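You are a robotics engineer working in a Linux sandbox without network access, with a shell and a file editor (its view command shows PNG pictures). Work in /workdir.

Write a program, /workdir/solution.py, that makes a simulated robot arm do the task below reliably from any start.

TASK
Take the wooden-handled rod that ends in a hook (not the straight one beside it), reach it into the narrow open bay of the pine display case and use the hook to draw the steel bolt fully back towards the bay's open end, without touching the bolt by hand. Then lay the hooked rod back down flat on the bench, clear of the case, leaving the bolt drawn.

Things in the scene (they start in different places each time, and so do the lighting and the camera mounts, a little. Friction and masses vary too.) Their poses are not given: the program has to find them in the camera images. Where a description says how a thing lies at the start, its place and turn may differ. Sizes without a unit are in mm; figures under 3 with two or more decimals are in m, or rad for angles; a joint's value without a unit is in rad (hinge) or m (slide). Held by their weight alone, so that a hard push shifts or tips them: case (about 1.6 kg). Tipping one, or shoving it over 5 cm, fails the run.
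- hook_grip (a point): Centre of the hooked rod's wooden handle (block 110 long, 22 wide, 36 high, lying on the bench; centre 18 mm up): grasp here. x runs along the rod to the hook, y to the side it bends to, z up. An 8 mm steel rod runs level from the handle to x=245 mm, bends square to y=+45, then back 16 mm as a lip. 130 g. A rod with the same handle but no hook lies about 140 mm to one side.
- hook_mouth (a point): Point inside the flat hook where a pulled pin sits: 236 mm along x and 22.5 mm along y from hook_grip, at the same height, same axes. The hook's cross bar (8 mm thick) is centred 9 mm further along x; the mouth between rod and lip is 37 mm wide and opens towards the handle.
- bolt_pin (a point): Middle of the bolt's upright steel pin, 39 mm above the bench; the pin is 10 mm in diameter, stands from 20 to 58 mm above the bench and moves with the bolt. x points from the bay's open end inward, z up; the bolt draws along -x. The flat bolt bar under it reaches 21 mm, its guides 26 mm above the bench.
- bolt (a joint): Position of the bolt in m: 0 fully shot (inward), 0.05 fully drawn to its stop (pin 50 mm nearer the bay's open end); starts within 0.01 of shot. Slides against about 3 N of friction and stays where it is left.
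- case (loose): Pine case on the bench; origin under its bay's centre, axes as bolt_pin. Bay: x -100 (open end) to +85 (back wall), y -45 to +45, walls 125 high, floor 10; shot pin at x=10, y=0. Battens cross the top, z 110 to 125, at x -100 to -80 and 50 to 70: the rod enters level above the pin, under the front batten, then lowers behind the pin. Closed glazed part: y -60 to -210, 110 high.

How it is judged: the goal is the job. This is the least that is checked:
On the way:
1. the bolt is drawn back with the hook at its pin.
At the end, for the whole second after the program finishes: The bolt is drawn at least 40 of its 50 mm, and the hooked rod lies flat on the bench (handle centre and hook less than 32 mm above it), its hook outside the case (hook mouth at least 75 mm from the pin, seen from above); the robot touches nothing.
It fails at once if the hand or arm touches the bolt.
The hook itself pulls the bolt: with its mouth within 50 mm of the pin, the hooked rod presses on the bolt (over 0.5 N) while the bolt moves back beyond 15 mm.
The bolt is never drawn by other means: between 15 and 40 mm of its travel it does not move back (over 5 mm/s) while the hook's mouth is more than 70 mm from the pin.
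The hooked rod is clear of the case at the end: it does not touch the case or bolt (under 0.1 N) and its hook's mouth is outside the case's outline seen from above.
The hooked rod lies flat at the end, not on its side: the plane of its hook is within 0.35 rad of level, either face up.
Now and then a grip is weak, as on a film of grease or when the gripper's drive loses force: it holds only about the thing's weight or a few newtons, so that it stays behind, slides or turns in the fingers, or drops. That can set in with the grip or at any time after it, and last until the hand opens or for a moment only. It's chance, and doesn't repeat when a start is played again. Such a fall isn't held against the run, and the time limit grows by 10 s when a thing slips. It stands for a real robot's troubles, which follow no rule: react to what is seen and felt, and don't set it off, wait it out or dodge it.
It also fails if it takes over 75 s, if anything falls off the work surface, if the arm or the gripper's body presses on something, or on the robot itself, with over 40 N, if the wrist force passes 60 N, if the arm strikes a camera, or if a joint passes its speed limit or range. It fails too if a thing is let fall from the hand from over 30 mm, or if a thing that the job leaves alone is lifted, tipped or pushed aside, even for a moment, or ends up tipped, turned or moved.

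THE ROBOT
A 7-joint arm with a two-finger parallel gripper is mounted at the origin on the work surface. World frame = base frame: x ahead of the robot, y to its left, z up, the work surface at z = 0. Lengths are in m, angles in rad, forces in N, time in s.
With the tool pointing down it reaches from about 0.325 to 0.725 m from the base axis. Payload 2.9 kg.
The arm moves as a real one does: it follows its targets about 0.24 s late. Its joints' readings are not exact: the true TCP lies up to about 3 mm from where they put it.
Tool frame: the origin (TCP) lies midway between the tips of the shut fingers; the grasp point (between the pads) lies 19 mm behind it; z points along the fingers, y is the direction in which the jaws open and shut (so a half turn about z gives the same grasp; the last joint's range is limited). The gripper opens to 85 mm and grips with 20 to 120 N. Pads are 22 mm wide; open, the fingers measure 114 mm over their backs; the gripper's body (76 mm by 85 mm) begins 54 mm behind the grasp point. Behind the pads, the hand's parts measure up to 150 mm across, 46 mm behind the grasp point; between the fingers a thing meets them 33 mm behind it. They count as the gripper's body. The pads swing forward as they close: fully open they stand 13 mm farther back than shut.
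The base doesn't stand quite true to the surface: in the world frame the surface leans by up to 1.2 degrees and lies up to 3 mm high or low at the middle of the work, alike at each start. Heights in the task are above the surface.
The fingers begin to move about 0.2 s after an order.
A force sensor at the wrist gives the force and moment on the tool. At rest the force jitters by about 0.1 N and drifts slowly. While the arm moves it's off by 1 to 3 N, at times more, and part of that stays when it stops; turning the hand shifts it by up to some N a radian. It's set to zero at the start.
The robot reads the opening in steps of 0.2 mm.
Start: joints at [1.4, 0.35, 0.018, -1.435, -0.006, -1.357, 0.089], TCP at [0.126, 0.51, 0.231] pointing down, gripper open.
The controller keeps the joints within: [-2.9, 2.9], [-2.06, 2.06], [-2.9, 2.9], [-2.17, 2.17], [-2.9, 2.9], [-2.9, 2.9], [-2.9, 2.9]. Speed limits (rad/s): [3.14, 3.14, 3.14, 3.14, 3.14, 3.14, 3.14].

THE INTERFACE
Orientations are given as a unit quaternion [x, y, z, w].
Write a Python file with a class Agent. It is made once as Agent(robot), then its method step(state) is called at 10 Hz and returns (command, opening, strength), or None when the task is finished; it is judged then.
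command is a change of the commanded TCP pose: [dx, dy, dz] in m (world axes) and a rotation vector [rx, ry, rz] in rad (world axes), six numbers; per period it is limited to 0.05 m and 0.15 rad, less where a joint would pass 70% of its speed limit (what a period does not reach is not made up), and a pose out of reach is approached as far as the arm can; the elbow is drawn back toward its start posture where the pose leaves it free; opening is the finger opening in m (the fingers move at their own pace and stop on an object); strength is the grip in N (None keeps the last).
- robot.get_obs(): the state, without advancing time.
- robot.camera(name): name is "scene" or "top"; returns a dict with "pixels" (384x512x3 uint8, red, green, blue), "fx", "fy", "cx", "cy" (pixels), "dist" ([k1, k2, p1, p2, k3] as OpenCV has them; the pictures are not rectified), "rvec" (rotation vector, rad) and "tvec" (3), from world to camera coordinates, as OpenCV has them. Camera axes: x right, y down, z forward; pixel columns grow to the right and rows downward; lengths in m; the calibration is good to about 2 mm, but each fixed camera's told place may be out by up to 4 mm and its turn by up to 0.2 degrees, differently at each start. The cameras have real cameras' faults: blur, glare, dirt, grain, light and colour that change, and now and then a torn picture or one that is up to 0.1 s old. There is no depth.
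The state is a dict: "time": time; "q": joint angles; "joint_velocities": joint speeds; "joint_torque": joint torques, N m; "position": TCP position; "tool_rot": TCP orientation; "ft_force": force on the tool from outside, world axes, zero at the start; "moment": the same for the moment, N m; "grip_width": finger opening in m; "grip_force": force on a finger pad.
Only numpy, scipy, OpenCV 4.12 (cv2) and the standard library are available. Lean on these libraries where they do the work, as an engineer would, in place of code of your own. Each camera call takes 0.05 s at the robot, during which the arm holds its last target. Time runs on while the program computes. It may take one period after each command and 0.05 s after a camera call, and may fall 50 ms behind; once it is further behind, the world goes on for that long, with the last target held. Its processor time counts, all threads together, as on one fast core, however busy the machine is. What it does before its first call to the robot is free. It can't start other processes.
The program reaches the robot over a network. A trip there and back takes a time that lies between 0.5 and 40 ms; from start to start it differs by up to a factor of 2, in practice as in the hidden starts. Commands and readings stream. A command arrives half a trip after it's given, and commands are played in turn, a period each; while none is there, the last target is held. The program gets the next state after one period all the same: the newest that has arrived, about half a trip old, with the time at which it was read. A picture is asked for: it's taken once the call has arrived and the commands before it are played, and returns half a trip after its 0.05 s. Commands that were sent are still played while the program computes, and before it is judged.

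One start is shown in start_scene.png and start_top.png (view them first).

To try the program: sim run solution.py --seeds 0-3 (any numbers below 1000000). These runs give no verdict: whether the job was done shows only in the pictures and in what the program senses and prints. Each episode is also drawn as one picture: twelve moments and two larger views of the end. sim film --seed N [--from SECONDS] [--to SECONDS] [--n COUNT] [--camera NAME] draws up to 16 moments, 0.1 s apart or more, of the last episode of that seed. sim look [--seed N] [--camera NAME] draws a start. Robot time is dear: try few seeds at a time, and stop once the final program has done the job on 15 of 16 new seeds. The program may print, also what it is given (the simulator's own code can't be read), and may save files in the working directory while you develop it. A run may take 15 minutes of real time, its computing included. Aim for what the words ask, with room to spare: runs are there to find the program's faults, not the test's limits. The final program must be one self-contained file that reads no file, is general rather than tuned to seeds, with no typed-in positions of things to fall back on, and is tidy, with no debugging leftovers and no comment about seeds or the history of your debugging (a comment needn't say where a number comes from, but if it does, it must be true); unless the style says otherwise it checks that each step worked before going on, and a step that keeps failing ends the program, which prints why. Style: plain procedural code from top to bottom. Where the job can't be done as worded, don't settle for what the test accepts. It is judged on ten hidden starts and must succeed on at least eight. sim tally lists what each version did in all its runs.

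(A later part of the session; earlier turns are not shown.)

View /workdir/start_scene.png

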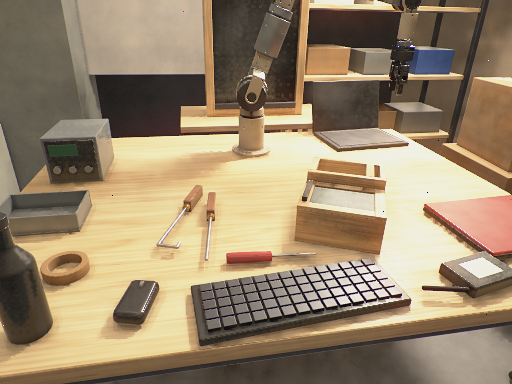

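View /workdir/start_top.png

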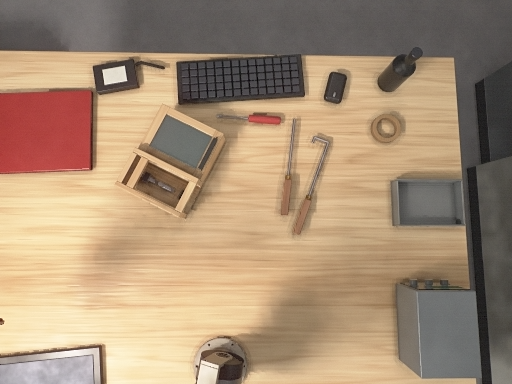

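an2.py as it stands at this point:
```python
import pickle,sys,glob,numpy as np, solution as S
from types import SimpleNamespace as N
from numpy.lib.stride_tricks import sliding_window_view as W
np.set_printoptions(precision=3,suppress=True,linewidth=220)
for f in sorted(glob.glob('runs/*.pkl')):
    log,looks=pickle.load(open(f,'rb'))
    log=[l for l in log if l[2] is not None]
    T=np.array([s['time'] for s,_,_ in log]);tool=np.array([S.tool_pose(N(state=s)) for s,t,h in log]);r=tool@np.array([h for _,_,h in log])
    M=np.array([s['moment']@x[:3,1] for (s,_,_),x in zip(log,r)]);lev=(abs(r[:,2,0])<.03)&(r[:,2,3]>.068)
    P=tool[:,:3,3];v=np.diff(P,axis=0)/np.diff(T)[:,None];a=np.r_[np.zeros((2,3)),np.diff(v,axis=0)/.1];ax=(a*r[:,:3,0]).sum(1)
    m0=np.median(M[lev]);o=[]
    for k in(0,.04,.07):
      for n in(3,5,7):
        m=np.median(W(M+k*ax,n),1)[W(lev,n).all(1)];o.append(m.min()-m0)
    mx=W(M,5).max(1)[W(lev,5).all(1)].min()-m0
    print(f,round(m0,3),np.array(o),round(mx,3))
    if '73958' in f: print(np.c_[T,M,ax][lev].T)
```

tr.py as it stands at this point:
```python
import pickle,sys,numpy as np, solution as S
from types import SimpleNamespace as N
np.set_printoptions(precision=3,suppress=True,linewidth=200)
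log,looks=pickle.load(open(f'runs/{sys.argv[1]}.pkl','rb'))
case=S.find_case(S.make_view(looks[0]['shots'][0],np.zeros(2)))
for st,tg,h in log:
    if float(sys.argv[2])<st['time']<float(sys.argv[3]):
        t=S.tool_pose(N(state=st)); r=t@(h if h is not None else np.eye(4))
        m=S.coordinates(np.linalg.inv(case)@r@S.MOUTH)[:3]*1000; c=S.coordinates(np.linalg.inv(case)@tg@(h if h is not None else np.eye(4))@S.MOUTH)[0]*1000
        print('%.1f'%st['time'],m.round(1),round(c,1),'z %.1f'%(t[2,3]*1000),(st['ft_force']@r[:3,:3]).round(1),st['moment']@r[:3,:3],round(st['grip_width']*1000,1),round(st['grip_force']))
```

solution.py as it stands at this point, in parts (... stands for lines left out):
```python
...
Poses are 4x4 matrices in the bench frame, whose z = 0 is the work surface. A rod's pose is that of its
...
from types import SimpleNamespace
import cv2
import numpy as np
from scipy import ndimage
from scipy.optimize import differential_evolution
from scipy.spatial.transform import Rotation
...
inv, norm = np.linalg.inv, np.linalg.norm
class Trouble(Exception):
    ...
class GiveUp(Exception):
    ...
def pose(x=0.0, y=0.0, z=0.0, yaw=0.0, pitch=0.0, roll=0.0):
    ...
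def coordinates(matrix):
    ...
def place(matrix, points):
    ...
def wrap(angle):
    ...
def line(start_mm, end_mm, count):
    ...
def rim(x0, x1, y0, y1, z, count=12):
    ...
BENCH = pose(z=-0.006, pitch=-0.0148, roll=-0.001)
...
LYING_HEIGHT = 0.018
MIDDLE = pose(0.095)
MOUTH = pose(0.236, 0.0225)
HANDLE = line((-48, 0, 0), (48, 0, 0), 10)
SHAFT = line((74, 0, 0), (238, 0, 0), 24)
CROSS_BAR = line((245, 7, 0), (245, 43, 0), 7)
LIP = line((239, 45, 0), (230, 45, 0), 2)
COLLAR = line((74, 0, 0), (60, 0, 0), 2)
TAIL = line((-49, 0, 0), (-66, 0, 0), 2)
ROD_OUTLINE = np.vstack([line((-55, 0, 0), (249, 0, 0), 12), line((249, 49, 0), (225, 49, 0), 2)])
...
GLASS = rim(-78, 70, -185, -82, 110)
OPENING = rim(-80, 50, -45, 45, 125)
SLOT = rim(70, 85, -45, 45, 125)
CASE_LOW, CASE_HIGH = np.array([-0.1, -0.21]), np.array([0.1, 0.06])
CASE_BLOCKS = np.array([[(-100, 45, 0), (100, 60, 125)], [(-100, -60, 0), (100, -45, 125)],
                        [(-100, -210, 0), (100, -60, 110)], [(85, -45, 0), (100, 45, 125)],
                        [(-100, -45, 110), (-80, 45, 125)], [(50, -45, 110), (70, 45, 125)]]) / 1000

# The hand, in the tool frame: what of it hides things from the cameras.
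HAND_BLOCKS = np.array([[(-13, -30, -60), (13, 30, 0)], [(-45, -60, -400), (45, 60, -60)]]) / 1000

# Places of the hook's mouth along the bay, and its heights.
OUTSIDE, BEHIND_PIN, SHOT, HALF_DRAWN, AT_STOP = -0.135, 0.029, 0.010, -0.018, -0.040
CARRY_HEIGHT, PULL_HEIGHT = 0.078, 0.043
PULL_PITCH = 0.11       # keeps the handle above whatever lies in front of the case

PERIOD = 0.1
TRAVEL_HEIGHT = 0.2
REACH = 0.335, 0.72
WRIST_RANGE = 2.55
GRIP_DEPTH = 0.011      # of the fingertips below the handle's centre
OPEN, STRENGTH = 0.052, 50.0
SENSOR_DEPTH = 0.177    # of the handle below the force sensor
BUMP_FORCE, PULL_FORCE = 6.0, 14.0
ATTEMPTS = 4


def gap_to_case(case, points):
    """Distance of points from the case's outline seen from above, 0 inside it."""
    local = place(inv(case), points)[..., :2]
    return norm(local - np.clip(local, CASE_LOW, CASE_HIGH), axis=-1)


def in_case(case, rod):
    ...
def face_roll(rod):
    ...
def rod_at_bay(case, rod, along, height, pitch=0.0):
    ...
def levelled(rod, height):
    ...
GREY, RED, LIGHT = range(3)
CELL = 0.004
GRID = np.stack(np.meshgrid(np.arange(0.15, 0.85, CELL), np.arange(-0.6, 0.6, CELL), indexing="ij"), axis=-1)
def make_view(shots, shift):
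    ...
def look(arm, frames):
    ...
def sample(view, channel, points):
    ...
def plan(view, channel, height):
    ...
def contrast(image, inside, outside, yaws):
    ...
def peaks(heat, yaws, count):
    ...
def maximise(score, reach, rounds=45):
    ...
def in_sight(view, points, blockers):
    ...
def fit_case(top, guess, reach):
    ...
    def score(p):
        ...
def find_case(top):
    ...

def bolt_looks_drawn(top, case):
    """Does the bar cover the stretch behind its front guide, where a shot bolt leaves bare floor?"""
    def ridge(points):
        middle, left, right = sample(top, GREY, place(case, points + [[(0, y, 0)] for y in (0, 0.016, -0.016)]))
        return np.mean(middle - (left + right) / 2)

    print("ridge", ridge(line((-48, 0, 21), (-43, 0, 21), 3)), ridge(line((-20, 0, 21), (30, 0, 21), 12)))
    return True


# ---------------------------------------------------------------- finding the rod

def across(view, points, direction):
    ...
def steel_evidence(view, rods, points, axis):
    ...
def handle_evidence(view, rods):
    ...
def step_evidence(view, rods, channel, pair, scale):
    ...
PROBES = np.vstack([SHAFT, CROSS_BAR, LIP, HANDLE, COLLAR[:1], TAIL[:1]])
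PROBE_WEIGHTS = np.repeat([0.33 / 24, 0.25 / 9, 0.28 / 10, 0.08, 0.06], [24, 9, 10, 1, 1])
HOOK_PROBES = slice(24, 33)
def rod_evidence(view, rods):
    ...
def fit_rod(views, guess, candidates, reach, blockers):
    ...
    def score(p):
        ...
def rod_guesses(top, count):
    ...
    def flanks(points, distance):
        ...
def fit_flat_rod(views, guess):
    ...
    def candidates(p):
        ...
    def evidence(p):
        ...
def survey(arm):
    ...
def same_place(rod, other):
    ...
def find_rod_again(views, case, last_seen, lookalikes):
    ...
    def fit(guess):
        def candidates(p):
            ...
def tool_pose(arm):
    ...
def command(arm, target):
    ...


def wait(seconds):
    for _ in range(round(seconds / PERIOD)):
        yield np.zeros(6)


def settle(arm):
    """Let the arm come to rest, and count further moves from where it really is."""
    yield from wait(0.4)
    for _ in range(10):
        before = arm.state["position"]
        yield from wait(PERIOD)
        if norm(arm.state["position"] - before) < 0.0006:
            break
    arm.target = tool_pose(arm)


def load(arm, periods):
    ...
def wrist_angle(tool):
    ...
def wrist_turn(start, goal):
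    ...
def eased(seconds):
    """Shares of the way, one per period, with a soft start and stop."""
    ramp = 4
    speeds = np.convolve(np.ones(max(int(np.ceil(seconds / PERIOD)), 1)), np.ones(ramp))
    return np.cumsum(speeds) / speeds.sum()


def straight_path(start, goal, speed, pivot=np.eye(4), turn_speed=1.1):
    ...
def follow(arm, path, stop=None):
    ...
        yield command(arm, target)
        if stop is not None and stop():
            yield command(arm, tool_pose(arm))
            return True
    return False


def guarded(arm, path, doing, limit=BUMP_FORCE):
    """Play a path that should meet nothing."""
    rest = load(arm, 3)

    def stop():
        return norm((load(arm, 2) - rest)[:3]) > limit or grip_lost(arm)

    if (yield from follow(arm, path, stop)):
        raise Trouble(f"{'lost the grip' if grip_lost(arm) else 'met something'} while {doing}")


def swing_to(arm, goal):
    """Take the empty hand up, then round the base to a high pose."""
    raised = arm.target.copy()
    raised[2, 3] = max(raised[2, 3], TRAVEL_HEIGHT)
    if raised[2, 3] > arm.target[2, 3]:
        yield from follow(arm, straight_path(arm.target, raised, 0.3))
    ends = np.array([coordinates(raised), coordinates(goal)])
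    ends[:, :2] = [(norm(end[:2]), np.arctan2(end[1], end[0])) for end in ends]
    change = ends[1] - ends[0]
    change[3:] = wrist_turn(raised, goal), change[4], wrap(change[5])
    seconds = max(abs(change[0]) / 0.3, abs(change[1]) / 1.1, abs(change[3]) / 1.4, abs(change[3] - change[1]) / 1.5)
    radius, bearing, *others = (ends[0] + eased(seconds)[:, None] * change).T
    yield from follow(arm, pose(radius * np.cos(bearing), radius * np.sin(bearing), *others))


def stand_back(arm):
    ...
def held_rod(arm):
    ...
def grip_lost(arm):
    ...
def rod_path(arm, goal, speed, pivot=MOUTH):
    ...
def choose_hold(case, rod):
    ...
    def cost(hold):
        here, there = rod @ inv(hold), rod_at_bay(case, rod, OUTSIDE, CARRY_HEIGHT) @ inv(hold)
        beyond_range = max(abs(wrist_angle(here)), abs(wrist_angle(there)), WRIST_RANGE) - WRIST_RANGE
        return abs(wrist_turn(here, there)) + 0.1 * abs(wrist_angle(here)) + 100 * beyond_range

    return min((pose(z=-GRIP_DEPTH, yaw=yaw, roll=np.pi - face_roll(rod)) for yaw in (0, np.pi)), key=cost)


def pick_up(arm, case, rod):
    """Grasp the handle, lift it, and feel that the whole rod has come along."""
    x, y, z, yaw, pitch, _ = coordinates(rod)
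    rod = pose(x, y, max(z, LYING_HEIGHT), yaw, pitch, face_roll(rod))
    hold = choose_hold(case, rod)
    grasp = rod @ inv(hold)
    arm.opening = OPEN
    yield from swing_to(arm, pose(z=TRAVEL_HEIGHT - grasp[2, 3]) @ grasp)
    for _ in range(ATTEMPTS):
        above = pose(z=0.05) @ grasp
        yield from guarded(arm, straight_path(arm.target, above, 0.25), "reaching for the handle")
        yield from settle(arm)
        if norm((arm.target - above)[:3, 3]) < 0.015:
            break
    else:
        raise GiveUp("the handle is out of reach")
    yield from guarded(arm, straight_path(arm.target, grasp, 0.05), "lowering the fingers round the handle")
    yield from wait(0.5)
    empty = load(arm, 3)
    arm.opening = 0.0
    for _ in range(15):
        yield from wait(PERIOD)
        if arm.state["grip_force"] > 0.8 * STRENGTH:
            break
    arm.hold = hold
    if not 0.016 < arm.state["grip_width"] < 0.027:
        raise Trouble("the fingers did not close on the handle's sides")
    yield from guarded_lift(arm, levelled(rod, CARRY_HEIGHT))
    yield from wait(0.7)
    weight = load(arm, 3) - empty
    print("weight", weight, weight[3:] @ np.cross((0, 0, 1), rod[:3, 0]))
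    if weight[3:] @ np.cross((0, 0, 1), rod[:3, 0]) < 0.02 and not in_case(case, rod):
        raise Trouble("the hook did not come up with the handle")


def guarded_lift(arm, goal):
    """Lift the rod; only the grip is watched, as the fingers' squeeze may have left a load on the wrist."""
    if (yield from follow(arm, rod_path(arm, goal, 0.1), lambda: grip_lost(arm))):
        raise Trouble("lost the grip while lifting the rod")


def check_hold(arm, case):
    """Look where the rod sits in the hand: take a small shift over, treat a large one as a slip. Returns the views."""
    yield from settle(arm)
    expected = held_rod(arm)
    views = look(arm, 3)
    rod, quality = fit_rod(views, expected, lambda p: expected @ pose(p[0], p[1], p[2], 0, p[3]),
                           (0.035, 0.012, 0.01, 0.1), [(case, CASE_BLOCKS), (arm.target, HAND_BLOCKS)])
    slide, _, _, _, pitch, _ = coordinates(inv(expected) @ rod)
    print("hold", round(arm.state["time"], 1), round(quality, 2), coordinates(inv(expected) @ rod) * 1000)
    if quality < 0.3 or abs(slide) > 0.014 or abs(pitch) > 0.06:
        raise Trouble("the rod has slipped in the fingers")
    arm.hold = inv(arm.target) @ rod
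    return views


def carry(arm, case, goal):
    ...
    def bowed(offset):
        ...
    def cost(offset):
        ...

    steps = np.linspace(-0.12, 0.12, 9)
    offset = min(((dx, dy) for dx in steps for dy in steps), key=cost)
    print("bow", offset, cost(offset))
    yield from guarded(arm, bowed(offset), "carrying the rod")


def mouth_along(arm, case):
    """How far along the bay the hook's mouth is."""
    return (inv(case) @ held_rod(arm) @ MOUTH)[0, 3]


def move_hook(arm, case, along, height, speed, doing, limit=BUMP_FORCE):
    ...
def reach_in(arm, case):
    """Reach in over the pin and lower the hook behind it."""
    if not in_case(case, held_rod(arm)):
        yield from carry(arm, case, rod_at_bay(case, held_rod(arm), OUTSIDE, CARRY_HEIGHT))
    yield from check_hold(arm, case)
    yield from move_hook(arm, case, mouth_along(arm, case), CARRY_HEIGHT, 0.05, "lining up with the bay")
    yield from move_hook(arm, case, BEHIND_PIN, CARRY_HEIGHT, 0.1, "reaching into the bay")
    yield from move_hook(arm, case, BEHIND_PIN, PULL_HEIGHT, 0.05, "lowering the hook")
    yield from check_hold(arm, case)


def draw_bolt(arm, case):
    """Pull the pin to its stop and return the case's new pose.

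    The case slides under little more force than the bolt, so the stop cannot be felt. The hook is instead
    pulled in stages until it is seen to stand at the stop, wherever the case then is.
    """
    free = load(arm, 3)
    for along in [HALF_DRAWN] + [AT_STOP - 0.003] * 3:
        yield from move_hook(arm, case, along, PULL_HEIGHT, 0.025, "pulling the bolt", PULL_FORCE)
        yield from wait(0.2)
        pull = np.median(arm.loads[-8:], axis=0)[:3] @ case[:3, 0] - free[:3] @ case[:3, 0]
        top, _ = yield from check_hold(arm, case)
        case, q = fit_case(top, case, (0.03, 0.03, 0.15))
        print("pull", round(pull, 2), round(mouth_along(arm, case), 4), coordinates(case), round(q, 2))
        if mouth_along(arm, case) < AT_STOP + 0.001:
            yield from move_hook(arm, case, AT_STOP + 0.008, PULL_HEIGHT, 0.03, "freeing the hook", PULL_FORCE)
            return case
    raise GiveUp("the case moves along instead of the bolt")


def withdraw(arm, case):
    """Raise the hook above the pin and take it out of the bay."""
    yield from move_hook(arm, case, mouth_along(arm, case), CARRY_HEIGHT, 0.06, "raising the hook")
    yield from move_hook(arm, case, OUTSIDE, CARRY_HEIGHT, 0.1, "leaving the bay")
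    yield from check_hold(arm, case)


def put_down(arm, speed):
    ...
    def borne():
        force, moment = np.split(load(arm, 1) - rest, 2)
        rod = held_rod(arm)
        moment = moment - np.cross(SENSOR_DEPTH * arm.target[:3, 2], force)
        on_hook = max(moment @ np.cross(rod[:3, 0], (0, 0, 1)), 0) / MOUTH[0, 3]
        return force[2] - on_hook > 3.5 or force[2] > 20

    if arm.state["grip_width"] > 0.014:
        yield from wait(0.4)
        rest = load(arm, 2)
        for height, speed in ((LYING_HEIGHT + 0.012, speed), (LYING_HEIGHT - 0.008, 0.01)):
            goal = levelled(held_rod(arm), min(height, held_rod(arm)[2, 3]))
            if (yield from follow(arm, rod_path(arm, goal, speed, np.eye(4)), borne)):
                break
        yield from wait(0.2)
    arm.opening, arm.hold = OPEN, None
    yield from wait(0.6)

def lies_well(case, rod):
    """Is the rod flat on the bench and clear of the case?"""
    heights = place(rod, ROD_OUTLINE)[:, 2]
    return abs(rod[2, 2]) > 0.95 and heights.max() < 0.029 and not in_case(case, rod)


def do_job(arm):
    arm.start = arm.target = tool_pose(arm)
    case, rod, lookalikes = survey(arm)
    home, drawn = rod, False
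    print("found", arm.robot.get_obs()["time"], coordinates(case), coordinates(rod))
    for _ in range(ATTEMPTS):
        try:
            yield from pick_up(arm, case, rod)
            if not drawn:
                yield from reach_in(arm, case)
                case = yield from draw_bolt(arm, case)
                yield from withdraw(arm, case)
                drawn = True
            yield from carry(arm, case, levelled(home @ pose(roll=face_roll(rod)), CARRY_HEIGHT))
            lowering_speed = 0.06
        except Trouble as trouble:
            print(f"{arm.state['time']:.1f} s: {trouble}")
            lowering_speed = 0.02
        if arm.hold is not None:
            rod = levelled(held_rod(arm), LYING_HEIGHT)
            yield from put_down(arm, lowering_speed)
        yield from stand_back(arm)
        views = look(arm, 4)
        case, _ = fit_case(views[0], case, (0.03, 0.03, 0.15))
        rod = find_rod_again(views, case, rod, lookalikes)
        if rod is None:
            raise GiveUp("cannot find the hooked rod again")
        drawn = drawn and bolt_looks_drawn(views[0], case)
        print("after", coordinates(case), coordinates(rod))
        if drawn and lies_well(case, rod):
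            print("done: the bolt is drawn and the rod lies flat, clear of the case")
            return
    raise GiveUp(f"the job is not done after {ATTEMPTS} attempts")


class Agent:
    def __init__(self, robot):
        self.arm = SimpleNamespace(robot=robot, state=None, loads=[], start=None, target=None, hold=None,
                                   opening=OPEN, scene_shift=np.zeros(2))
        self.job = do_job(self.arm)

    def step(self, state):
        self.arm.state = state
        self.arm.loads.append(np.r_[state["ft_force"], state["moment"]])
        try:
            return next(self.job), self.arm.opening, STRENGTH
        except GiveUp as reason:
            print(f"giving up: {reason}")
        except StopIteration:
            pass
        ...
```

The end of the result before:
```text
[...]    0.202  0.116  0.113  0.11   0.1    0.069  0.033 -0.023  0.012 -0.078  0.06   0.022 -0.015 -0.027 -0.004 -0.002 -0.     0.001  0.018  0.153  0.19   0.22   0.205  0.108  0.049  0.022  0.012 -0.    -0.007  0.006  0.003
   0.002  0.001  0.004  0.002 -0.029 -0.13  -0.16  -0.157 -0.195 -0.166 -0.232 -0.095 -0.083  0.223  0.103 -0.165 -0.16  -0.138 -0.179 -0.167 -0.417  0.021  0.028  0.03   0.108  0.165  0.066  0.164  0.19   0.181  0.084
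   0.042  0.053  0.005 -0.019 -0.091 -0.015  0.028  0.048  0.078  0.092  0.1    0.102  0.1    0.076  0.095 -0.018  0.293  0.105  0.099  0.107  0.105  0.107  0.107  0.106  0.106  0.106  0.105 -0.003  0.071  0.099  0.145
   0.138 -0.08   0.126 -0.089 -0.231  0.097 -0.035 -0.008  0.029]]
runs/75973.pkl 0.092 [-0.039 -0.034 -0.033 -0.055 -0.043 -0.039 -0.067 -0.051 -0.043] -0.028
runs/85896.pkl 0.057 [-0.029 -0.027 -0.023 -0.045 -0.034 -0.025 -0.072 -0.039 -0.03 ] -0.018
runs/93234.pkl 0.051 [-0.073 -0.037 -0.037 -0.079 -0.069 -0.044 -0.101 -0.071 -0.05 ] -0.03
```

```bash
cd /workdir; cat >> an2.py <<'E'
    o=[]
    for n,m in((3,5),(4,5),(4,7),(5,5),(5,7)):
        w=W(M,n+m)[W(lev,n+m).all(1)];o.append((np.median(w[:,m:],1)-np.median(w[:,:m],1)).min())
    print('   step',np.array(o))
E
python3 an2.py | grep step
```

```text
   step [-0.038 -0.023 -0.021 -0.014 -0.014]
   step [-0.016 -0.016 -0.016 -0.017 -0.016]
   step [-0.016 -0.017 -0.017 -0.017 -0.017]
   step [-0.036 -0.032 -0.029 -0.029 -0.028]
   step [-0.034 -0.039 -0.039 -0.034 -0.034]
   step [-0.041 -0.038 -0.038 -0.035 -0.036]
   step [-0.034 -0.033 -0.033 -0.032 -0.033]
   step [-0.087 -0.052 -0.055 -0.02  -0.023]
```

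```bash
cd /workdir; python3 - <<'E'
s=open('solution.py').read()
def sub(a,b,new):
    global s
    i=s.index(a); j=s.index(b,i); s=s[:i]+new+s[j:]
def rep(a,b):
    global s
    assert a in s,a; s=s.replace(a,b)
sub('    print("ridge"','\n\n# ---','''    gap, bar = ridge(line((-48, 0, 21), (-43, 0, 21), 3)), ridge(line((-20, 0, 21), (30, 0, 21), 12))
    print("ridge", gap, bar)
    return gap > 0.33 * bar
''')
sub('def settle','def load','''def settle(arm, tolerance=0.004):
    """Let the arm come to rest. If it has not followed its commands, count further moves from where it is."""
    yield from wait(0.4)
    for _ in range(10):
        before = arm.state["position"]
        yield from wait(PERIOD)
        if norm(arm.state["position"] - before) < 0.0006:
            break
    move = coordinates(inv(arm.target) @ tool_pose(arm))
    if norm(move[:3]) > tolerance or norm(move[3:]) > 0.02:
        arm.target = tool_pose(arm)


''')
sub('def guarded(','def swing_to','''def obstructed(arm, limit=BUMP_FORCE):
    """A test for follow(): has the force changed by more than the limit from now, or is the grip lost?"""
    rest = load(arm, 3)
    return lambda: norm((load(arm, 2) - rest)[:3]) > limit or grip_lost(arm)


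def guarded(arm, path, doing, limit=BUMP_FORCE):
    """Play a path that should meet nothing."""
    if (yield from follow(arm, path, obstructed(arm, limit))):
        raise Trouble(f"{'lost the grip' if grip_lost(arm) else 'met something'} while {doing}")


''')
sub('def pick_up','def check_hold','''def pick_up(arm, case, rod):
    """Grasp the handle, lift it, and feel that the whole rod has come along. Returns the tool's pose at the grasp."""
    if abs(rod[2, 1]) > 0.7:
        raise GiveUp("the rod lies on its side")
    x, y, z, yaw, pitch, _ = coordinates(rod)
    rod = pose(x, y, max(z, LYING_HEIGHT), yaw, pitch, face_roll(rod))
    grasp = rod @ inv(choose_hold(case, rod))
    above = pose(z=0.042) @ grasp
    arm.opening = OPEN
    yield from swing_to(arm, pose(z=TRAVEL_HEIGHT - grasp[2, 3]) @ grasp)
    for _ in range(ATTEMPTS):
        yield from guarded(arm, straight_path(arm.target, above, 0.25), "reaching for the handle", PULL_FORCE)
        yield from settle(arm, 0.0)
        if norm((arm.target - above)[:3, 3]) < 0.01:
            break
    else:
        raise GiveUp("the handle is out of reach")

    if (yield from follow(arm, straight_path(arm.target, grasp, 0.03), obstructed(arm, 4.0))):
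        if arm.target[2, 3] > grasp[2, 3] + 0.016:
            raise Trouble("met something while lowering the fingers round the handle")
        yield command(arm, pose(z=0.003) @ arm.target)
    yield from wait(0.5)
    empty = load(arm, 3)
    arm.opening = 0.0
    for _ in range(12):
        yield from wait(PERIOD)
        if arm.state["grip_force"] > 0.8 * STRENGTH:
            break
    grasp, arm.hold = arm.target, inv(arm.target) @ rod
    if not 0.016 < arm.state["grip_width"] < 0.027:
        raise Trouble("the fingers did not close on the handle's sides")

    if (yield from follow(arm, rod_path(arm, levelled(rod, CARRY_HEIGHT), 0.1), lambda: grip_lost(arm))):
        raise Trouble("lost the grip while lifting the rod")
    yield from wait(0.7)
    overhang = (load(arm, 3) - empty)[3:] @ np.cross((0, 0, 1), rod[:3, 0])
    print("weight", overhang)
    if overhang < 0.025 and not in_case(case, rod):
        raise Trouble("the hook did not come up with the handle")
    return grasp


''')
rep('''    expected = held_rod(arm)
    views = look(arm, 3)
''','''    tool = tool_pose(arm)
    expected = tool @ arm.hold
    views = look(arm, 3)
''')
rep('(arm.target, HAND_BLOCKS)','(tool, HAND_BLOCKS)')
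rep('arm.hold = inv(arm.target) @ rod\n    return views','arm.hold = inv(tool) @ rod\n    return views')
sub('def carry','def mouth_along','''def carry_path(arm, case, goal):
    """Tool poses for carrying the rod, bowed as little as keeps it off the case and within reach."""
    path = straight_path(arm.target, goal, 0.16, arm.hold @ MIDDLE)
    bow = np.sin(np.pi * eased((len(path) - RAMP + 0.5) * PERIOD))

    def bowed(offset):
        return pose(offset[0] * bow, offset[1] * bow) @ path

    def cost(offset):
        tools = bowed(offset)
        radius = norm(tools[:, :2, 3], axis=1)
        rod_gap = gap_to_case(case, place(tools @ arm.hold, ROD_OUTLINE)).min(axis=1)
        hand_gap = gap_to_case(case, tools[:, :3, 3])
        shortfalls = np.array([0.03 * bow - rod_gap, 0.08 - hand_gap, REACH[0] - radius, radius - REACH[1]])
        return np.maximum(shortfalls, 0).sum() + 0.02 * norm(offset)

    steps = np.linspace(-0.12, 0.12, 9)
    return bowed(min(((dx, dy) for dx in steps for dy in steps), key=cost))


def carry(arm, case, goal):
    """Carry the rod until the tool is at the goal, stopping to look if the hook's weight seems to leave the wrist."""
    def hook_sank():
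        moments = np.array(arm.loads[-10:])[:, 3:] @ np.cross((0, 0, 1), held_rod(arm)[:3, 0])
        return np.median(moments[:5]) - np.median(moments[5:]) > 0.04

    for _ in range(2):
        blocked = obstructed(arm)
        if not (yield from follow(arm, carry_path(arm, case, goal), lambda: blocked() or hook_sank())):
            return
        if blocked():
            raise Trouble(f"{'lost the grip' if grip_lost(arm) else 'met something'} while carrying the rod")
        print("sank?")
        yield from check_hold(arm, case)
    yield from guarded(arm, carry_path(arm, case, goal), "carrying the rod")


''')
rep('    ramp = 4\n','');rep('np.ones(ramp)','np.ones(RAMP)');rep('PERIOD = 0.1\n','PERIOD = 0.1\nRAMP = 4                # periods for speeding up\n')
rep('carry(arm, case, rod_at_bay(case, held_rod(arm), OUTSIDE, CARRY_HEIGHT))','carry(arm, case, rod_at_bay(case, held_rod(arm), OUTSIDE, CARRY_HEIGHT) @ inv(arm.hold))')
sub('    free = load(arm, 3)\n    for along','def withdraw','''    free, first = load(arm, 3), case
    for along in (HALF_DRAWN, AT_STOP - 0.004, AT_STOP - 0.006, AT_STOP - 0.008):
        yield from move_hook(arm, case, along, PULL_HEIGHT, 0.03, "pulling the bolt", PULL_FORCE)
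        yield from wait(0.3)
        pull = max((load(arm, periods) - free)[:3] @ case[:3, 0] for periods in (3, 8))
        top, _ = yield from check_hold(arm, case)
        case, q = fit_case(top, case, (0.03, 0.03, 0.15))
        print("pull", round(pull, 2), round(mouth_along(arm, case), 4), coordinates(inv(first) @ case)[[0, 1, 3]] * 1000, round(q, 2))
        if pull > 1.2 and mouth_along(arm, case) < AT_STOP + 0.004:
            yield from move_hook(arm, case, AT_STOP + 0.008, PULL_HEIGHT, 0.03, "freeing the hook", PULL_FORCE)
            return case
        if norm((case - first)[:3, 3]) > 0.025:
            raise GiveUp("the case moves along instead of the bolt")
    raise Trouble("the hook has not brought the pin to its stop")


''')
rep('''            if (yield from follow(arm, rod_path(arm, goal, speed, np.eye(4)), borne)):
                break
        yield from wait(0.2)
    arm.opening, arm.hold = OPEN, None
    yield from wait(0.6)
''','''            if (yield from follow(arm, rod_path(arm, goal, speed, np.eye(4)), borne)):
                break
    arm.opening, arm.hold = max(arm.state["grip_width"], 0.022) + 0.016, None
    yield from wait(0.7)
''')
sub('def do_job','class Agent','''def do_job(arm):
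    arm.start = arm.target = tool_pose(arm)
    case, rod, lookalikes = survey(arm)
    home, drawn, deadline = rod, False, TIME_LIMIT
    print("found", arm.robot.get_obs()["time"], coordinates(case), coordinates(rod))
    for _ in range(ATTEMPTS):
        try:
            grasp = yield from pick_up(arm, case, rod)
            way_home = levelled(home @ pose(roll=face_roll(rod)), CARRY_HEIGHT) @ inv(rod) @ grasp
            if not drawn:
                yield from reach_in(arm, case)
                case = yield from draw_bolt(arm, case)
                yield from withdraw(arm, case)
                drawn = True
            yield from carry(arm, case, way_home)
            yield from put_down(arm, 0.06)
            rod = home @ pose(roll=face_roll(rod))
            if arm.state["time"] > deadline - LAST_LOOK_TIME:
                yield from raise_hand(arm)
                print("the bolt is drawn and the rod laid down; no time is left for a last look")
                return
        except Trouble as trouble:
            print(f"{arm.state['time']:.1f} s: {trouble}")
            deadline += SLIP_ALLOWANCE
            if arm.hold is not None:
                rod = levelled(held_rod(arm), LYING_HEIGHT)
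                yield from put_down(arm, 0.02)

        yield from stand_back(arm)
        views = look(arm, 4)
        case, _ = fit_case(views[0], case, (0.03, 0.03, 0.15))
        rod = find_rod_again(views, case, rod, lookalikes)
        if rod is None:
            raise GiveUp("cannot find the hooked rod again")
        drawn = drawn and not in_case(case, rod) and bolt_looks_drawn(views[0], case)
        print("after", arm.state["time"], coordinates(case), coordinates(rod))
        if drawn and lies_well(case, rod):
            print("done: the bolt is drawn and the rod lies flat, clear of the case")
            return
        if arm.state["time"] > deadline - (RELAYING_TIME if drawn else ATTEMPT_TIME):
            raise GiveUp(f"{'the rod lies badly' if drawn else 'the bolt is not seen drawn'} and time is too short")
    raise GiveUp(f"the job is not done after {ATTEMPTS} attempts")


''')
rep('ATTEMPTS = 4\n','ATTEMPTS = 4\nTIME_LIMIT, SLIP_ALLOWANCE = 75.0, 10.0\nATTEMPT_TIME, RELAYING_TIME, LAST_LOOK_TIME = 36.0, 16.0, 16.0\n')
sub('def swing_to','    ends = np','''def raise_hand(arm):
    if arm.target[2, 3] < TRAVEL_HEIGHT:
        yield from follow(arm, straight_path(arm.target, pose(z=TRAVEL_HEIGHT - arm.target[2, 3]) @ arm.target, 0.3))


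def swing_to(arm, goal):
    """Take the empty hand up, then round the base to a high pose."""
    yield from raise_hand(arm)
''')
rep('coordinates(raised), coordinates(goal)','coordinates(arm.target), coordinates(goal)');rep('wrist_turn(raised, goal)','wrist_turn(arm.target, goal)')
rep('OUTSIDE, BEHIND_PIN, SHOT, HALF_DRAWN, AT_STOP = -0.135, 0.029, 0.010,','OUTSIDE, BEHIND_PIN, HALF_DRAWN, AT_STOP = -0.135, 0.029,')
open('solution.py','w').write(s)
E
cat > inj.py <<'E'
def phases(gen):
    out = []
    while gen is not None and hasattr(gen, "gi_frame") and gen.gi_frame is not None:
        out.append(gen.gi_frame.f_code.co_name); out.append(str(gen.gi_frame.f_locals.get("doing", ""))); gen = gen.gi_yieldfrom
    return out
def inject(self, state, out):
    if PHASE in phases(self.job) or getattr(self, "n", 0) > DELAY:
        self.n = getattr(self, "n", 0) + 1
        if DELAY < self.n <= DELAY + LENGTH:
            print("INJECT", state["time"], state["grip_width"], state["grip_force"]); return out[0], WIDTH, out[2]
    return out
E
cat > mk.sh <<'E'
# phase delay length width
(cat solution.py devtail.py inj.py; echo "PHASE,DELAY,LENGTH,WIDTH='$1',$2,$3,$4") > dev.py
E
sh mk.sh carry 10 2 0.023; sim run dev.py --seeds 0;  sh mk.sh "pulling the bolt" 12 5 0.03; sim run dev.py --seeds 2
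```

```text
seed 0: ran (62.98 s, 4.1 s of it while the program computed)
  peaks (forces smoothed over 0.04 s; joint_speed as a share of its limit): {'wrist_N': 41.45, 'joint_speed': 0.35}
  printed:
    found 4.1083 [0.505 0.195 0.    1.697 0.    0.   ] [ 0.394 -0.328  0.018  0.237  0.     0.   ]
    weight 0.05481178950159075
    INJECT 14.8083 0.021204 49.540897607803345
    INJECT 14.9083 0.021204 49.534340500831604
    15.2 s: lost the grip while carrying the rod
    after 22.8083 [0.505 0.195 0.    1.697 0.    0.   ] [ 0.487 -0.259  0.017  0.986 -0.001 -0.   ]
    weight 0.05927467096101636
    hold 35.0 0.54 [ -0.355  -0.452  -3.414  -0.    -10.967   0.   ]
    hold 39.4 0.57 [ 3.049 -0.353  1.325  0.    16.015  0.   ]
    hold 42.8 0.61 [ -1.271  -0.434  -1.149  -0.    -10.599  -0.   ]
    pull 2.32 -0.0194 [ 0.27   0.282 -5.084] 0.69
    hold 45.5 0.61 [ 2.47  -0.184  0.911 -0.     5.609 -0.   ]
    pull 3.58 -0.0363 [-5.05   0.192 22.148] 0.72
    hold 49.4 0.52 [-4.001  0.746 -0.922  0.    -8.086 -0.   ]
    ridge 0.108269125 0.11430224
    after 60.5667 [0.505 0.189 0.    1.723 0.    0.   ] [ 0.397 -0.331  0.02   0.26   0.011  0.   ]
    done: the bolt is drawn and the rod lies flat, clear of the case
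    log 81878 60.5667
seed 0 drawn, picture: /workdir/pics/film_26_0.png
1 run
seed 2: ran (34.43 s, 4.53 s of it while the program computed)
  peaks (forces smoothed over 0.04 s; joint_speed as a share of its limit): {'wrist_N': 25.1, 'joint_speed': 0.31}
  printed:
    found 4.275 [0.421 0.135 0.    1.645 0.    0.   ] [ 0.634 -0.282  0.018 -2.559  0.     0.   ]
    weight 0.06785220067449955
    hold 17.5 0.58 [-2.904 -5.514  2.171 -0.    13.353 -0.   ]
    hold 22.1 0.63 [  1.692  -1.194  -0.651  -0.    -14.388   0.   ]
    INJECT 23.8667 0.021204 49.80851411819458
    INJECT 23.9667 0.021204 49.807814955711365
    INJECT 24.0667 0.021204 49.80666160583496
    INJECT 24.1667 0.029202 0.0
    24.3 s: lost the grip while pulling the bolt
    INJECT 24.2667 0.029946 0.0
    after 31.5667 [0.421 0.135 0.    1.645 0.    0.   ] [ 0.498 -0.087  0.012  1.789 -0.041  1.57 ]
    giving up: the rod lies on its side
    log 92719 31.5667
seed 2 drawn, picture: /workdir/pics/film_27_2.png
1 run
```

```bash
cd /workdir; sim film --seed 2 --from 23.9 --to 28 --n 12; python3 tr.py 81878 14.7 19.5; python3 tr.py 92719 23.8 28;  python3 tr.py 81878 42.5 47 | cut -c1-90; cat > last.py <<'E'
import pickle,sys,cv2,numpy as np
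log,looks=pickle.load(open(f'runs/{sys.argv[1]}.pkl','rb'));lk=looks[int(sys.argv[2])]
f=lambda s,b:cv2.resize(np.mean([x['pixels'] for x in s],0).astype('u1')[b:b+200,110:370,::-1],None,fx=3,fy=3,interpolation=2)
cv2.imwrite('pics/z.png',np.hstack([f(lk['shots'][0],80),f(lk['shots'][1],110)]))
E
python3 last.py 92719 -1
```

View /workdir/pics/z.png

```text
picture: /workdir/pics/part_0_2.png
14.7 [-346.5  -57.2   80.8] -255.0 z 69.7 [ 0.1 -0.7 -1.1] [-0.018  0.073 -0.008] 21.2 50
14.8 [-323.3  -55.6   82.2] -235.3 z 71.1 [ 1.  -0.3 -0.1] [-0.018  0.055 -0.005] 21.2 50
14.9 [-300.7  -52.6   82.3] -216.7 z 71.3 [-1.2 -0.4 -2. ] [-0.011  0.067 -0.005] 21.2 50
15.0 [-279.   -48.7   82.2] -199.2 z 71.4 [-0.9 -0.5 -1.7] [-0.008  0.061  0.002] 21.2 50
15.1 [-258.6  -44.4   82.3] -258.6 z 71.6 [0.5 0.6 1. ] [ 0.007  0.014 -0.001] 22.9 0
15.2 [-239.   -39.3   82.3] -258.6 z 71.8 [-0.3 -0.   0.4] [0.004 0.003 0.   ] 23.1 0
15.3 [-223.5  -36.5   83.2] -258.6 z 72.3 [ 7.2  0.5 -0.5] [ 0.    -0.52   0.007] 15.8 0
15.4 [-232.5  -30.4   82.3] -258.6 z 72.4 [-0.5 -0.3  1.5] [ 0.03   0.009 -0.001] 1.3 0
15.5 [-242.6  -25.8   81.2] -258.6 z 71.1 [-0.  -0.1 -0.1] [ 0.025 -0.003 -0.002] 0.0 0
15.6 [-248.2  -20.9   80.5] -258.6 z 71.0 [-1.1  0.8  0.2] [ 0.104  0.083 -0.009] 0.0 0
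15.7 [-244.9  -21.9   81.6] -258.6 z 70.9 [-0.1 -0.5  0.7] [ 0.008  0.025 -0.002] 0.0 0
15.8 [-240.8  -23.2   82. ] -258.6 z 71.0 [ 0.1 -0.1  0.2] [ 0.007  0.003 -0.002] 0.0 0
15.9 [-239.4  -23.6   82. ] -258.6 z 70.9 [ 1.  -0.3 -0.4] [ 0.008 -0.029 -0.003] 0.0 0
16.0 [-242.2  -22.9   81.8] -258.6 z 71.1 [0.1 0.2 0.3] [ 0.015 -0.001  0.   ] 0.0 0
16.1 [-243.9  -22.9   81.7] -258.6 z 71.2 [ 0.1 -0.1  0.1] [ 0.016  0.005 -0.004] 0.0 0
16.2 [-244.7  -23.3   81.6] -258.6 z 71.1 [-0.  -0.4  0.4] [ 0.007 -0.003 -0.   ] 0.0 0
16.3 [-244.4  -23.    79.3] -258.6 z 68.7 [-0.2 -0.2  0.2] [ 0.023  0.    -0.001] 0.0 0
16.4 [-244.3  -22.7   76.5] -258.6 z 65.8 [-0.3  0.1  0.3] [ 0.002 -0.002  0.002] 0.0 0
16.5 [-244.2  -22.6   73.9] -258.6 z 63.1 [ 0.5 -0.2  0.2] [-0.    -0.009 -0.004] 0.0 0
16.6 [-244.1  -22.5   71.6] -258.6 z 60.8 [ 0.2 -0.2  0. ] [ 0.009 -0.005 -0.003] 0.0 0
16.7 [-244.   -22.4   69.4] -258.6 z 58.6 [0.4 0.1 0.1] [ 0.012 -0.002  0.001] 0.0 0
16.8 [-244.   -22.4   67.4] -258.6 z 56.5 [ 0.3 -0.2  0.2] [-0.001  0.005 -0.   ] 0.0 0
16.9 [-244.   -22.4   65.4] -258.6 z 54.5 [ 0.1 -0.5  0.1] [-0. -0. -0.] 0.0 0
17.0 [-244.   -22.4   63.4] -258.6 z 52.5 [-0.2 -0.5  0.3] [ 0.004  0.007 -0.   ] 0.0 0
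17.1 [-244.   -22.4   61.5] -258.6 z 50.6 [ 0.3 -0.1  0.8] [ 0.005  0.001 -0.003] 0.0 0
17.2 [-244.   -22.4   59.5] -258.6 z 48.6 [ 0.1 -0.3 -0.1] [ 0.002 -0.003 -0.004] 0.0 0
17.3 [-244.   -22.4   57.6] -258.6 z 46.7 [-0.   0.1  0. ] [ 0.007 -0.002  0.003] 0.0 0
17.4 [-244.   -22.4   55.7] -258.6 z 44.7 [ 0.  -0.2 -0.2] [0.    0.008 0.005] 0.0 0
17.5 [-244.   -22.4   53.7] -258.6 z 42.7 [-0.  -0.2 -0.3] [-0.002  0.009 -0.   ] 0.0 0
17.6 [-244.   -22.4   51.8] -258.6 z 40.8 [ 0.4  0.  -0.2] [ 0.003  0.008 -0.002] 0.0 0
17.7 [-244.   -22.4   49.9] -258.6 z 38.9 [-0.1  0.4 -0. ] [ 0.005 -0.    -0.002] 0.0 0
17.8 [-244.   -22.4   48. ] -258.6 z 36.9 [ 0.1 -0.1  0.2] [ 0.005 -0.004 -0.001] 0.0 0
17.9 [-244.   -22.4   46.7] -244.0 z 35.7 [1.1 1.5 9.9] [ 0.115 -0.189  0.001] -0.0 5
18.0 [-267.8  -60.3   35.1] -268.0 z 35.6 [  0.5  -4.5 -22. ] [0.791 0.105 0.   ] -0.0 11
18.1 [-266.9  -59.    35. ] -268.0 z 35.5 [  0.5  -5.4 -24.5] [0.937 0.108 0.038] -0.0 12
18.2 [-262.4  -52.9   35.3] -268.0 z 35.5 [  1.6  -6.6 -27.3] [1.099 0.382 0.128] -0.0 14
18.3 [-257.9  -45.6   34.7] -268.0 z 35.6 [  2.1 -12.  -35.6] [ 2.074  0.355 -0.001] 6.9 18
18.4 [-256.9  -41.7   36.1] -268.0 z 37.1 [  2.6  -7.1 -37.6] [ 0.769  0.619 -0.003] 21.9 17
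18.5 [-258.7  -42.3   34.7] -268.0 z 36.9 [ -1.4   0.7 -15.7] [-0.458 -0.238  0.053] 36.8 7
18.6 [-259.2  -42.9   36.2] -268.0 z 36.6 [  0.6   0.1 -16.4] [-0.515  0.128  0.011] 37.9 7
18.7 [-258.4  -41.4   35.3] -268.0 z 36.6 [ -0.4   0.5 -14.8] [-0.467 -0.051  0.031] 37.9 7
18.8 [-258.1  -40.8   35. ] -268.0 z 36.7 [  0.3   1.3 -14.4] [-0.538  0.056  0.022] 37.9 7
18.9 [-258.   -40.6   35. ] -268.0 z 36.8 [ -0.6   1.  -11.7] [-0.404 -0.088  0.032] 37.9 5
19.0 [-256.7  -39.4   36.6] -268.0 z 37.5 [-2.2  0.2 -3.5] [-0.057 -0.297  0.035] 37.9 2
19.1 [-253.7  -36.    43.9] -268.0 z 43.8 [-0.3 -2.4  0.9] [0.152 0.013 0.001] 37.9 0
19.2 [-253.4  -38.5   61.1] -268.0 z 60.9 [ 0.  -0.6 -0.6] [-0.013  0.004  0.002] 37.9 0
19.3 [-252.9  -39.8   82.5] -268.0 z 82.3 [-0.6 -0.9  0.4] [ 0.009 -0.005  0.   ] 37.9 0
19.4 [-252.4  -40.6  106.8] -268.0 z 106.8 [-0.2 -0.1  1.1] [-0.005  0.003  0.005] 37.9 0
23.9 [ 8.5 -0.4 44. ] -2.2 z 55.3 [ 0.3  0.4 -1. ] [ 0.003 -0.031  0.002] 21.2 50
24.0 [ 5.6 -0.6 44. ] -5.0 z 55.5 [ 0.1  1.2 -1.4] [ 0.006 -0.029  0.002] 21.2 50
24.1 [ 2.8 -0.6 43.9] -7.9 z 55.6 [ 0.4  0.7 -1.3] [ 0.014 -0.129 -0.001] 21.2 50
24.2 [ 1.5  1.  43.9] 1.5 z 55.7 [0.6 0.5 0.3] [ 0.002 -0.074 -0.004] 29.2 0
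24.3 [-0.6  0.5 43.8] 1.5 z 55.9 [ 0.3  0.6 -0.1] [-0.003 -0.075 -0.005] 29.9 0
24.4 [-3.2  0.1 43.7] 1.5 z 55.9 [ 0.1  1.1 -0. ] [ 0.017 -0.071 -0.001] 29.9 0
24.5 [-5.6 -0.7 43.6] 1.5 z 56.0 [-1.7  1.1  0.3] [ 0.039  0.052 -0.003] 29.9 0
24.6 [-3.6 -1.  43.6] 1.5 z 55.8 [0.  0.9 0.1] [ 0.038 -0.089  0.005] 29.9 0
24.7 [-2.  -1.2 43.7] 1.5 z 55.7 [-0.2  0.8 -0.1] [ 0.002 -0.075  0.007] 21.6 0
24.8 [-0.8 -1.2 43.7] 1.6 z 55.6 [ 0.3  0.8 -0.1] [ 0.002 -0.073  0.   ] 6.7 0
24.9 [ 0.1 -1.2 43.7] 1.7 z 55.5 [0.1 0.8 0.3] [ 0.009 -0.075  0.002] 0.0 0
25.0 [ 0.7 -0.5 43.4] 1.8 z 55.0 [ 0.5  0.8 -0. ] [ 0.016 -0.073  0.006] 0.0 0
25.1 [ 1.4  0.7 43.2] 1.9 z 54.5 [ 0.3  1.1 -0. ] [ 0.006 -0.073  0.001] 0.0 0
25.2 [ 1.2  1.3 43. ] 2.0 z 54.1 [0.1 0.6 0.1] [ 0.012 -0.057 -0.002] 0.0 0
25.3 [ 1.4  0.7 43.3] 2.1 z 53.3 [0.2 0.7 0.1] [ 0.008 -0.064 -0.001] 0.0 0
25.4 [ 1.5  0.6 42.7] 2.2 z 51.3 [ 0.3  1.1 -0. ] [ 0.01  -0.06   0.004] 0.0 0
25.5 [ 1.5  0.6 41.7] 2.2 z 49.0 [0.3 1.2 0.1] [ 0.007 -0.054  0.001] 0.0 0
25.6 [ 1.6  0.7 40.7] 2.3 z 46.8 [0.1 0.8 0.6] [ 0.014 -0.059 -0.   ] 0.0 0
25.7 [ 1.6  0.7 39.9] 2.4 z 44.6 [0.2 0.7 0.3] [ 0.009 -0.049  0.   ] 0.0 0
25.8 [ 1.7  0.7 39.1] 2.5 z 42.6 [0.1 0.5 0.2] [ 0.012 -0.048 -0.001] 0.0 0
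25.9 [ 1.8  0.7 38.3] 2.5 z 40.6 [ 0.3  0.6 -0.1] [ 0.014 -0.041 -0.   ] 0.0 0
26.0 [ 1.9  0.7 37.6] 2.6 z 38.6 [-0.1  0.8  0.1] [ 0.015 -0.039  0.004] 0.0 0
26.1 [ 2.   0.7 36.9] 2.6 z 36.7 [0.2 0.9 0.4] [ 0.013 -0.036 -0.   ] 0.0 0
26.2 [ 2.1  0.7 36.2] 2.6 z 34.8 [-0.   0.8 -0.2] [ 0.01  -0.033  0.005] 0.0 0
26.3 [ 2.2  0.7 35.5] 2.7 z 32.9 [ 0.1  1.3 -0.1] [ 0.006 -0.024  0.002] 0.0 0
26.4 [ 2.2  0.7 34.8] 2.7 z 30.9 [ 0.3  0.8 -0.3] [ 0.006 -0.026  0.007] 0.0 0
26.5 [ 2.3  0.7 34.1] 2.7 z 29.0 [0.1 0.8 0.1] [ 0.004 -0.028 -0.002] 0.0 0
26.6 [ 2.3  0.8 33.4] 2.7 z 27.1 [-0.3  0.9 -0.1] [ 0.006 -0.018  0.003] 0.0 0
26.7 [ 2.3  0.8 32.7] 2.7 z 25.2 [0.1 0.6 0.3] [ 0.011 -0.015  0.002] 0.0 0
26.8 [ 2.4  0.9 32. ] 2.7 z 23.2 [-0.1  0.8  0.4] [ 0.014 -0.018  0.004] 0.0 0
26.9 [ 2.1  2.9 31.8] 2.1 z 21.9 [1.  3.5 9.9] [ 0.421 -0.211  0.007] -0.0 5
27.0 [-469.2    3.9   23.2] -468.8 z 21.1 [ -1.2   5.4 -17.2] [-0.722 -0.269 -0.003] -0.0 9
27.1 [-469.4    3.9   22.6] -468.8 z 20.9 [ -2.    5.4 -18.6] [-0.742 -0.341 -0.009] -0.0 10
27.2 [-469.4    3.8   22.6] -468.8 z 20.9 [ -1.5   5.3 -18.5] [-0.74  -0.301 -0.006] -0.0 9
27.3 [-469.9    3.7   23.1] -468.8 z 21.1 [ -2.1   7.1 -25.2] [-0.911 -0.377 -0.036] 8.4 13
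27.4 [-470.8    3.6   23.6] -468.8 z 21.1 [ -0.7   6.6 -18. ] [-0.606 -0.082 -0.031] 23.2 9
27.5 [-470.3    3.3   23.1] -468.8 z 20.8 [ 0.8  2.3 -8.3] [-0.101  0.162  0.005] 37.4 4
27.6 [-469.4    6.9   22.5] -468.8 z 20.6 [ 1.2  2.  -6.6] [-0.077  0.204  0.015] 37.9 3
27.7 [-469.3    6.9   22.4] -468.8 z 20.6 [ 0.8  1.9 -6.4] [-0.08   0.172  0.015] 37.9 3
27.8 [-469.3    7.    22.3] -468.8 z 20.6 [ 0.6  2.1 -6.5] [-0.086  0.141  0.002] 37.9 3
27.9 [-469.3    7.    22.3] -468.8 z 20.6 [ 0.9  2.1 -6.3] [-0.085  0.176  0.007] 37.9 3
28.0 [-468.2    8.1   24.8] -468.8 z 23.2 [-0.5  0.1  0.7] [ 0.01  -0.008  0.006] 37.9 0
42.5 [-19.3   0.2  43.5] -17.8 z 60.8 [ 2.9  0.6 -1.3] [ 0.02  -0.476 -0.067] 21.2 50
42.6 [-19.4   0.2  43.5] -17.8 z 60.8 [ 2.8  0.6 -1.3] [ 0.014 -0.473 -0.065] 21.2 50
42.7 [-19.6   0.2  43.5] -17.8 z 60.8 [ 2.9  0.5 -1.3] [ 0.018 -0.474 -0.066] 21.2 50
42.8 [-20.9  -0.2  44.9] -19.7 z 60.8 [ 3.   0.3 -1.4] [ 0.02  -0.486 -0.06 ] 21.2 50
43.5 [-21.2  -0.2  44.9] -21.0 z 60.8 [ 2.1  0.5 -1.3] [ 0.006 -0.325 -0.058] 21.2 50
43.6 [-21.2  -0.2  44.9] -23.1 z 60.8 [ 2.   0.5 -1.2] [ 0.006 -0.31  -0.06 ] 21.2 50
43.8 [-21.2  -0.1  44.9] -25.8 z 60.8 [ 2.3  0.5 -1.2] [-0.015 -0.36  -0.097] 21.2 50
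43.9 [-21.3  -0.1  45. ] -28.5 z 60.9 [ 2.9  0.5 -1.2] [-0.002 -0.472 -0.095] 21.2 50
44.0 [-21.7  -0.   44.8] -31.3 z 60.9 [ 3.3  0.4 -1.2] [-0.022 -0.537 -0.127] 21.2 50
44.0 [-23.8  -0.1  44.7] -34.0 z 60.9 [ 2.7  0.5 -1.1] [-0.012 -0.57  -0.117] 21.2 50
44.1 [-26.7  -0.1  44.6] -36.7 z 61.0 [ 3.4  0.1 -0.9] [-0.02  -0.605 -0.131] 21.2 50
44.2 [-29.7  -0.1  44.5] -39.5 z 61.1 [ 3.2 -0.2 -1.1] [-0.019 -0.618 -0.131] 21.2 50
44.4 [-32.6  -0.1  44.4] -41.5 z 61.2 [ 3.3  0.8 -1.3] [-0.019 -0.638 -0.15 ] 21.2 50
44.5 [-35.3  -0.1  44.3] -42.9 z 61.3 [ 4.   0.3 -0.9] [-0.033 -0.656 -0.158] 21.2 50
44.5 [-37.9  -0.   44.3] -43.6 z 61.4 [ 2.9  0.1 -0.8] [-0.03  -0.667 -0.152] 21.2 50
44.6 [-40.2   0.2  44.1] -43.6 z 61.4 [ 3.7  0.4 -0.5] [ 0.011 -0.866 -0.147] 21.2 50
44.8 [-41.6   0.3  43.9] -43.6 z 61.4 [ 4.1  0.2 -1. ] [-0.055 -0.883 -0.205] 21.2 50
44.9 [-43.1   0.5  43.8] -43.6 z 61.6 [ 4.2  0.1 -0.5] [-0.047 -0.881 -0.201] 21.2 50
45.0 [-44.1   0.7  43.6] -43.6 z 61.7 [ 4.1 -0.1 -0.7] [-0.055 -0.897 -0.195] 21.2 50
45.0 [-44.5   0.7  43.6] -43.6 z 61.7 [ 3.9 -0.1 -0.4] [-0.061 -0.916 -0.205] 21.2 50
45.1 [-44.7   0.7  43.5] -43.6 z 61.8 [ 4.   0.1 -0.5] [-0.069 -0.926 -0.221] 21.2 50
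45.2 [-44.9   0.9  43.5] -43.6 z 61.8 [ 4.1  0.  -0.5] [-0.048 -0.919 -0.186] 21.2 50
45.4 [-45.    0.8  43.5] -43.6 z 61.8 [ 4.   0.1 -0.5] [-0.058 -0.924 -0.195] 21.2 50
45.5 [-42.6   0.6  42.8] -40.6 z 61.8 [ 4.   0.1 -0.5] [-0.05  -0.928 -0.197] 21.2 50
46.2 [-42.7   0.8  42.7] -39.6 z 61.7 [ 4.2  0.1 -0.4] [-0.037 -0.944 -0.191] 21.2 50
46.3 [-42.7   0.8  42.8] -38.5 z 61.7 [ 4.2  0.4 -0.8] [-0.02  -0.944 -0.205] 21.2 50
46.4 [-42.9   0.6  42.8] -37.4 z 61.9 [ 4.3  0.3 -0.7] [ 0.006 -0.91  -0.129] 21.2 50
46.5 [-43.3   0.5  42.8] -36.9 z 61.9 [ 4.3  0.4 -0.8] [ 0.006 -0.896 -0.134] 21.2 50
46.6 [-43.3   0.7  42.8] -36.9 z 61.9 [ 2.3  0.1 -0.8] [ 0.006 -0.567 -0.089] 21.2 50
46.7 [-43.    0.8  42.7] -36.9 z 61.8 [ 1.   0.8 -1. ] [ 0.026 -0.123 -0.008] 21.2 50
46.8 [-42.2   0.6  43. ] -36.9 z 61.7 [ 0.5  0.9 -1. ] [ 0.029 -0.055 -0.002] 21.2 50
46.9 [-41.8   0.9  43.7] -36.9 z 62.0 [ 0.6  0.6 -1. ] [ 0.035 -0.036  0.001] 21.2 50
```

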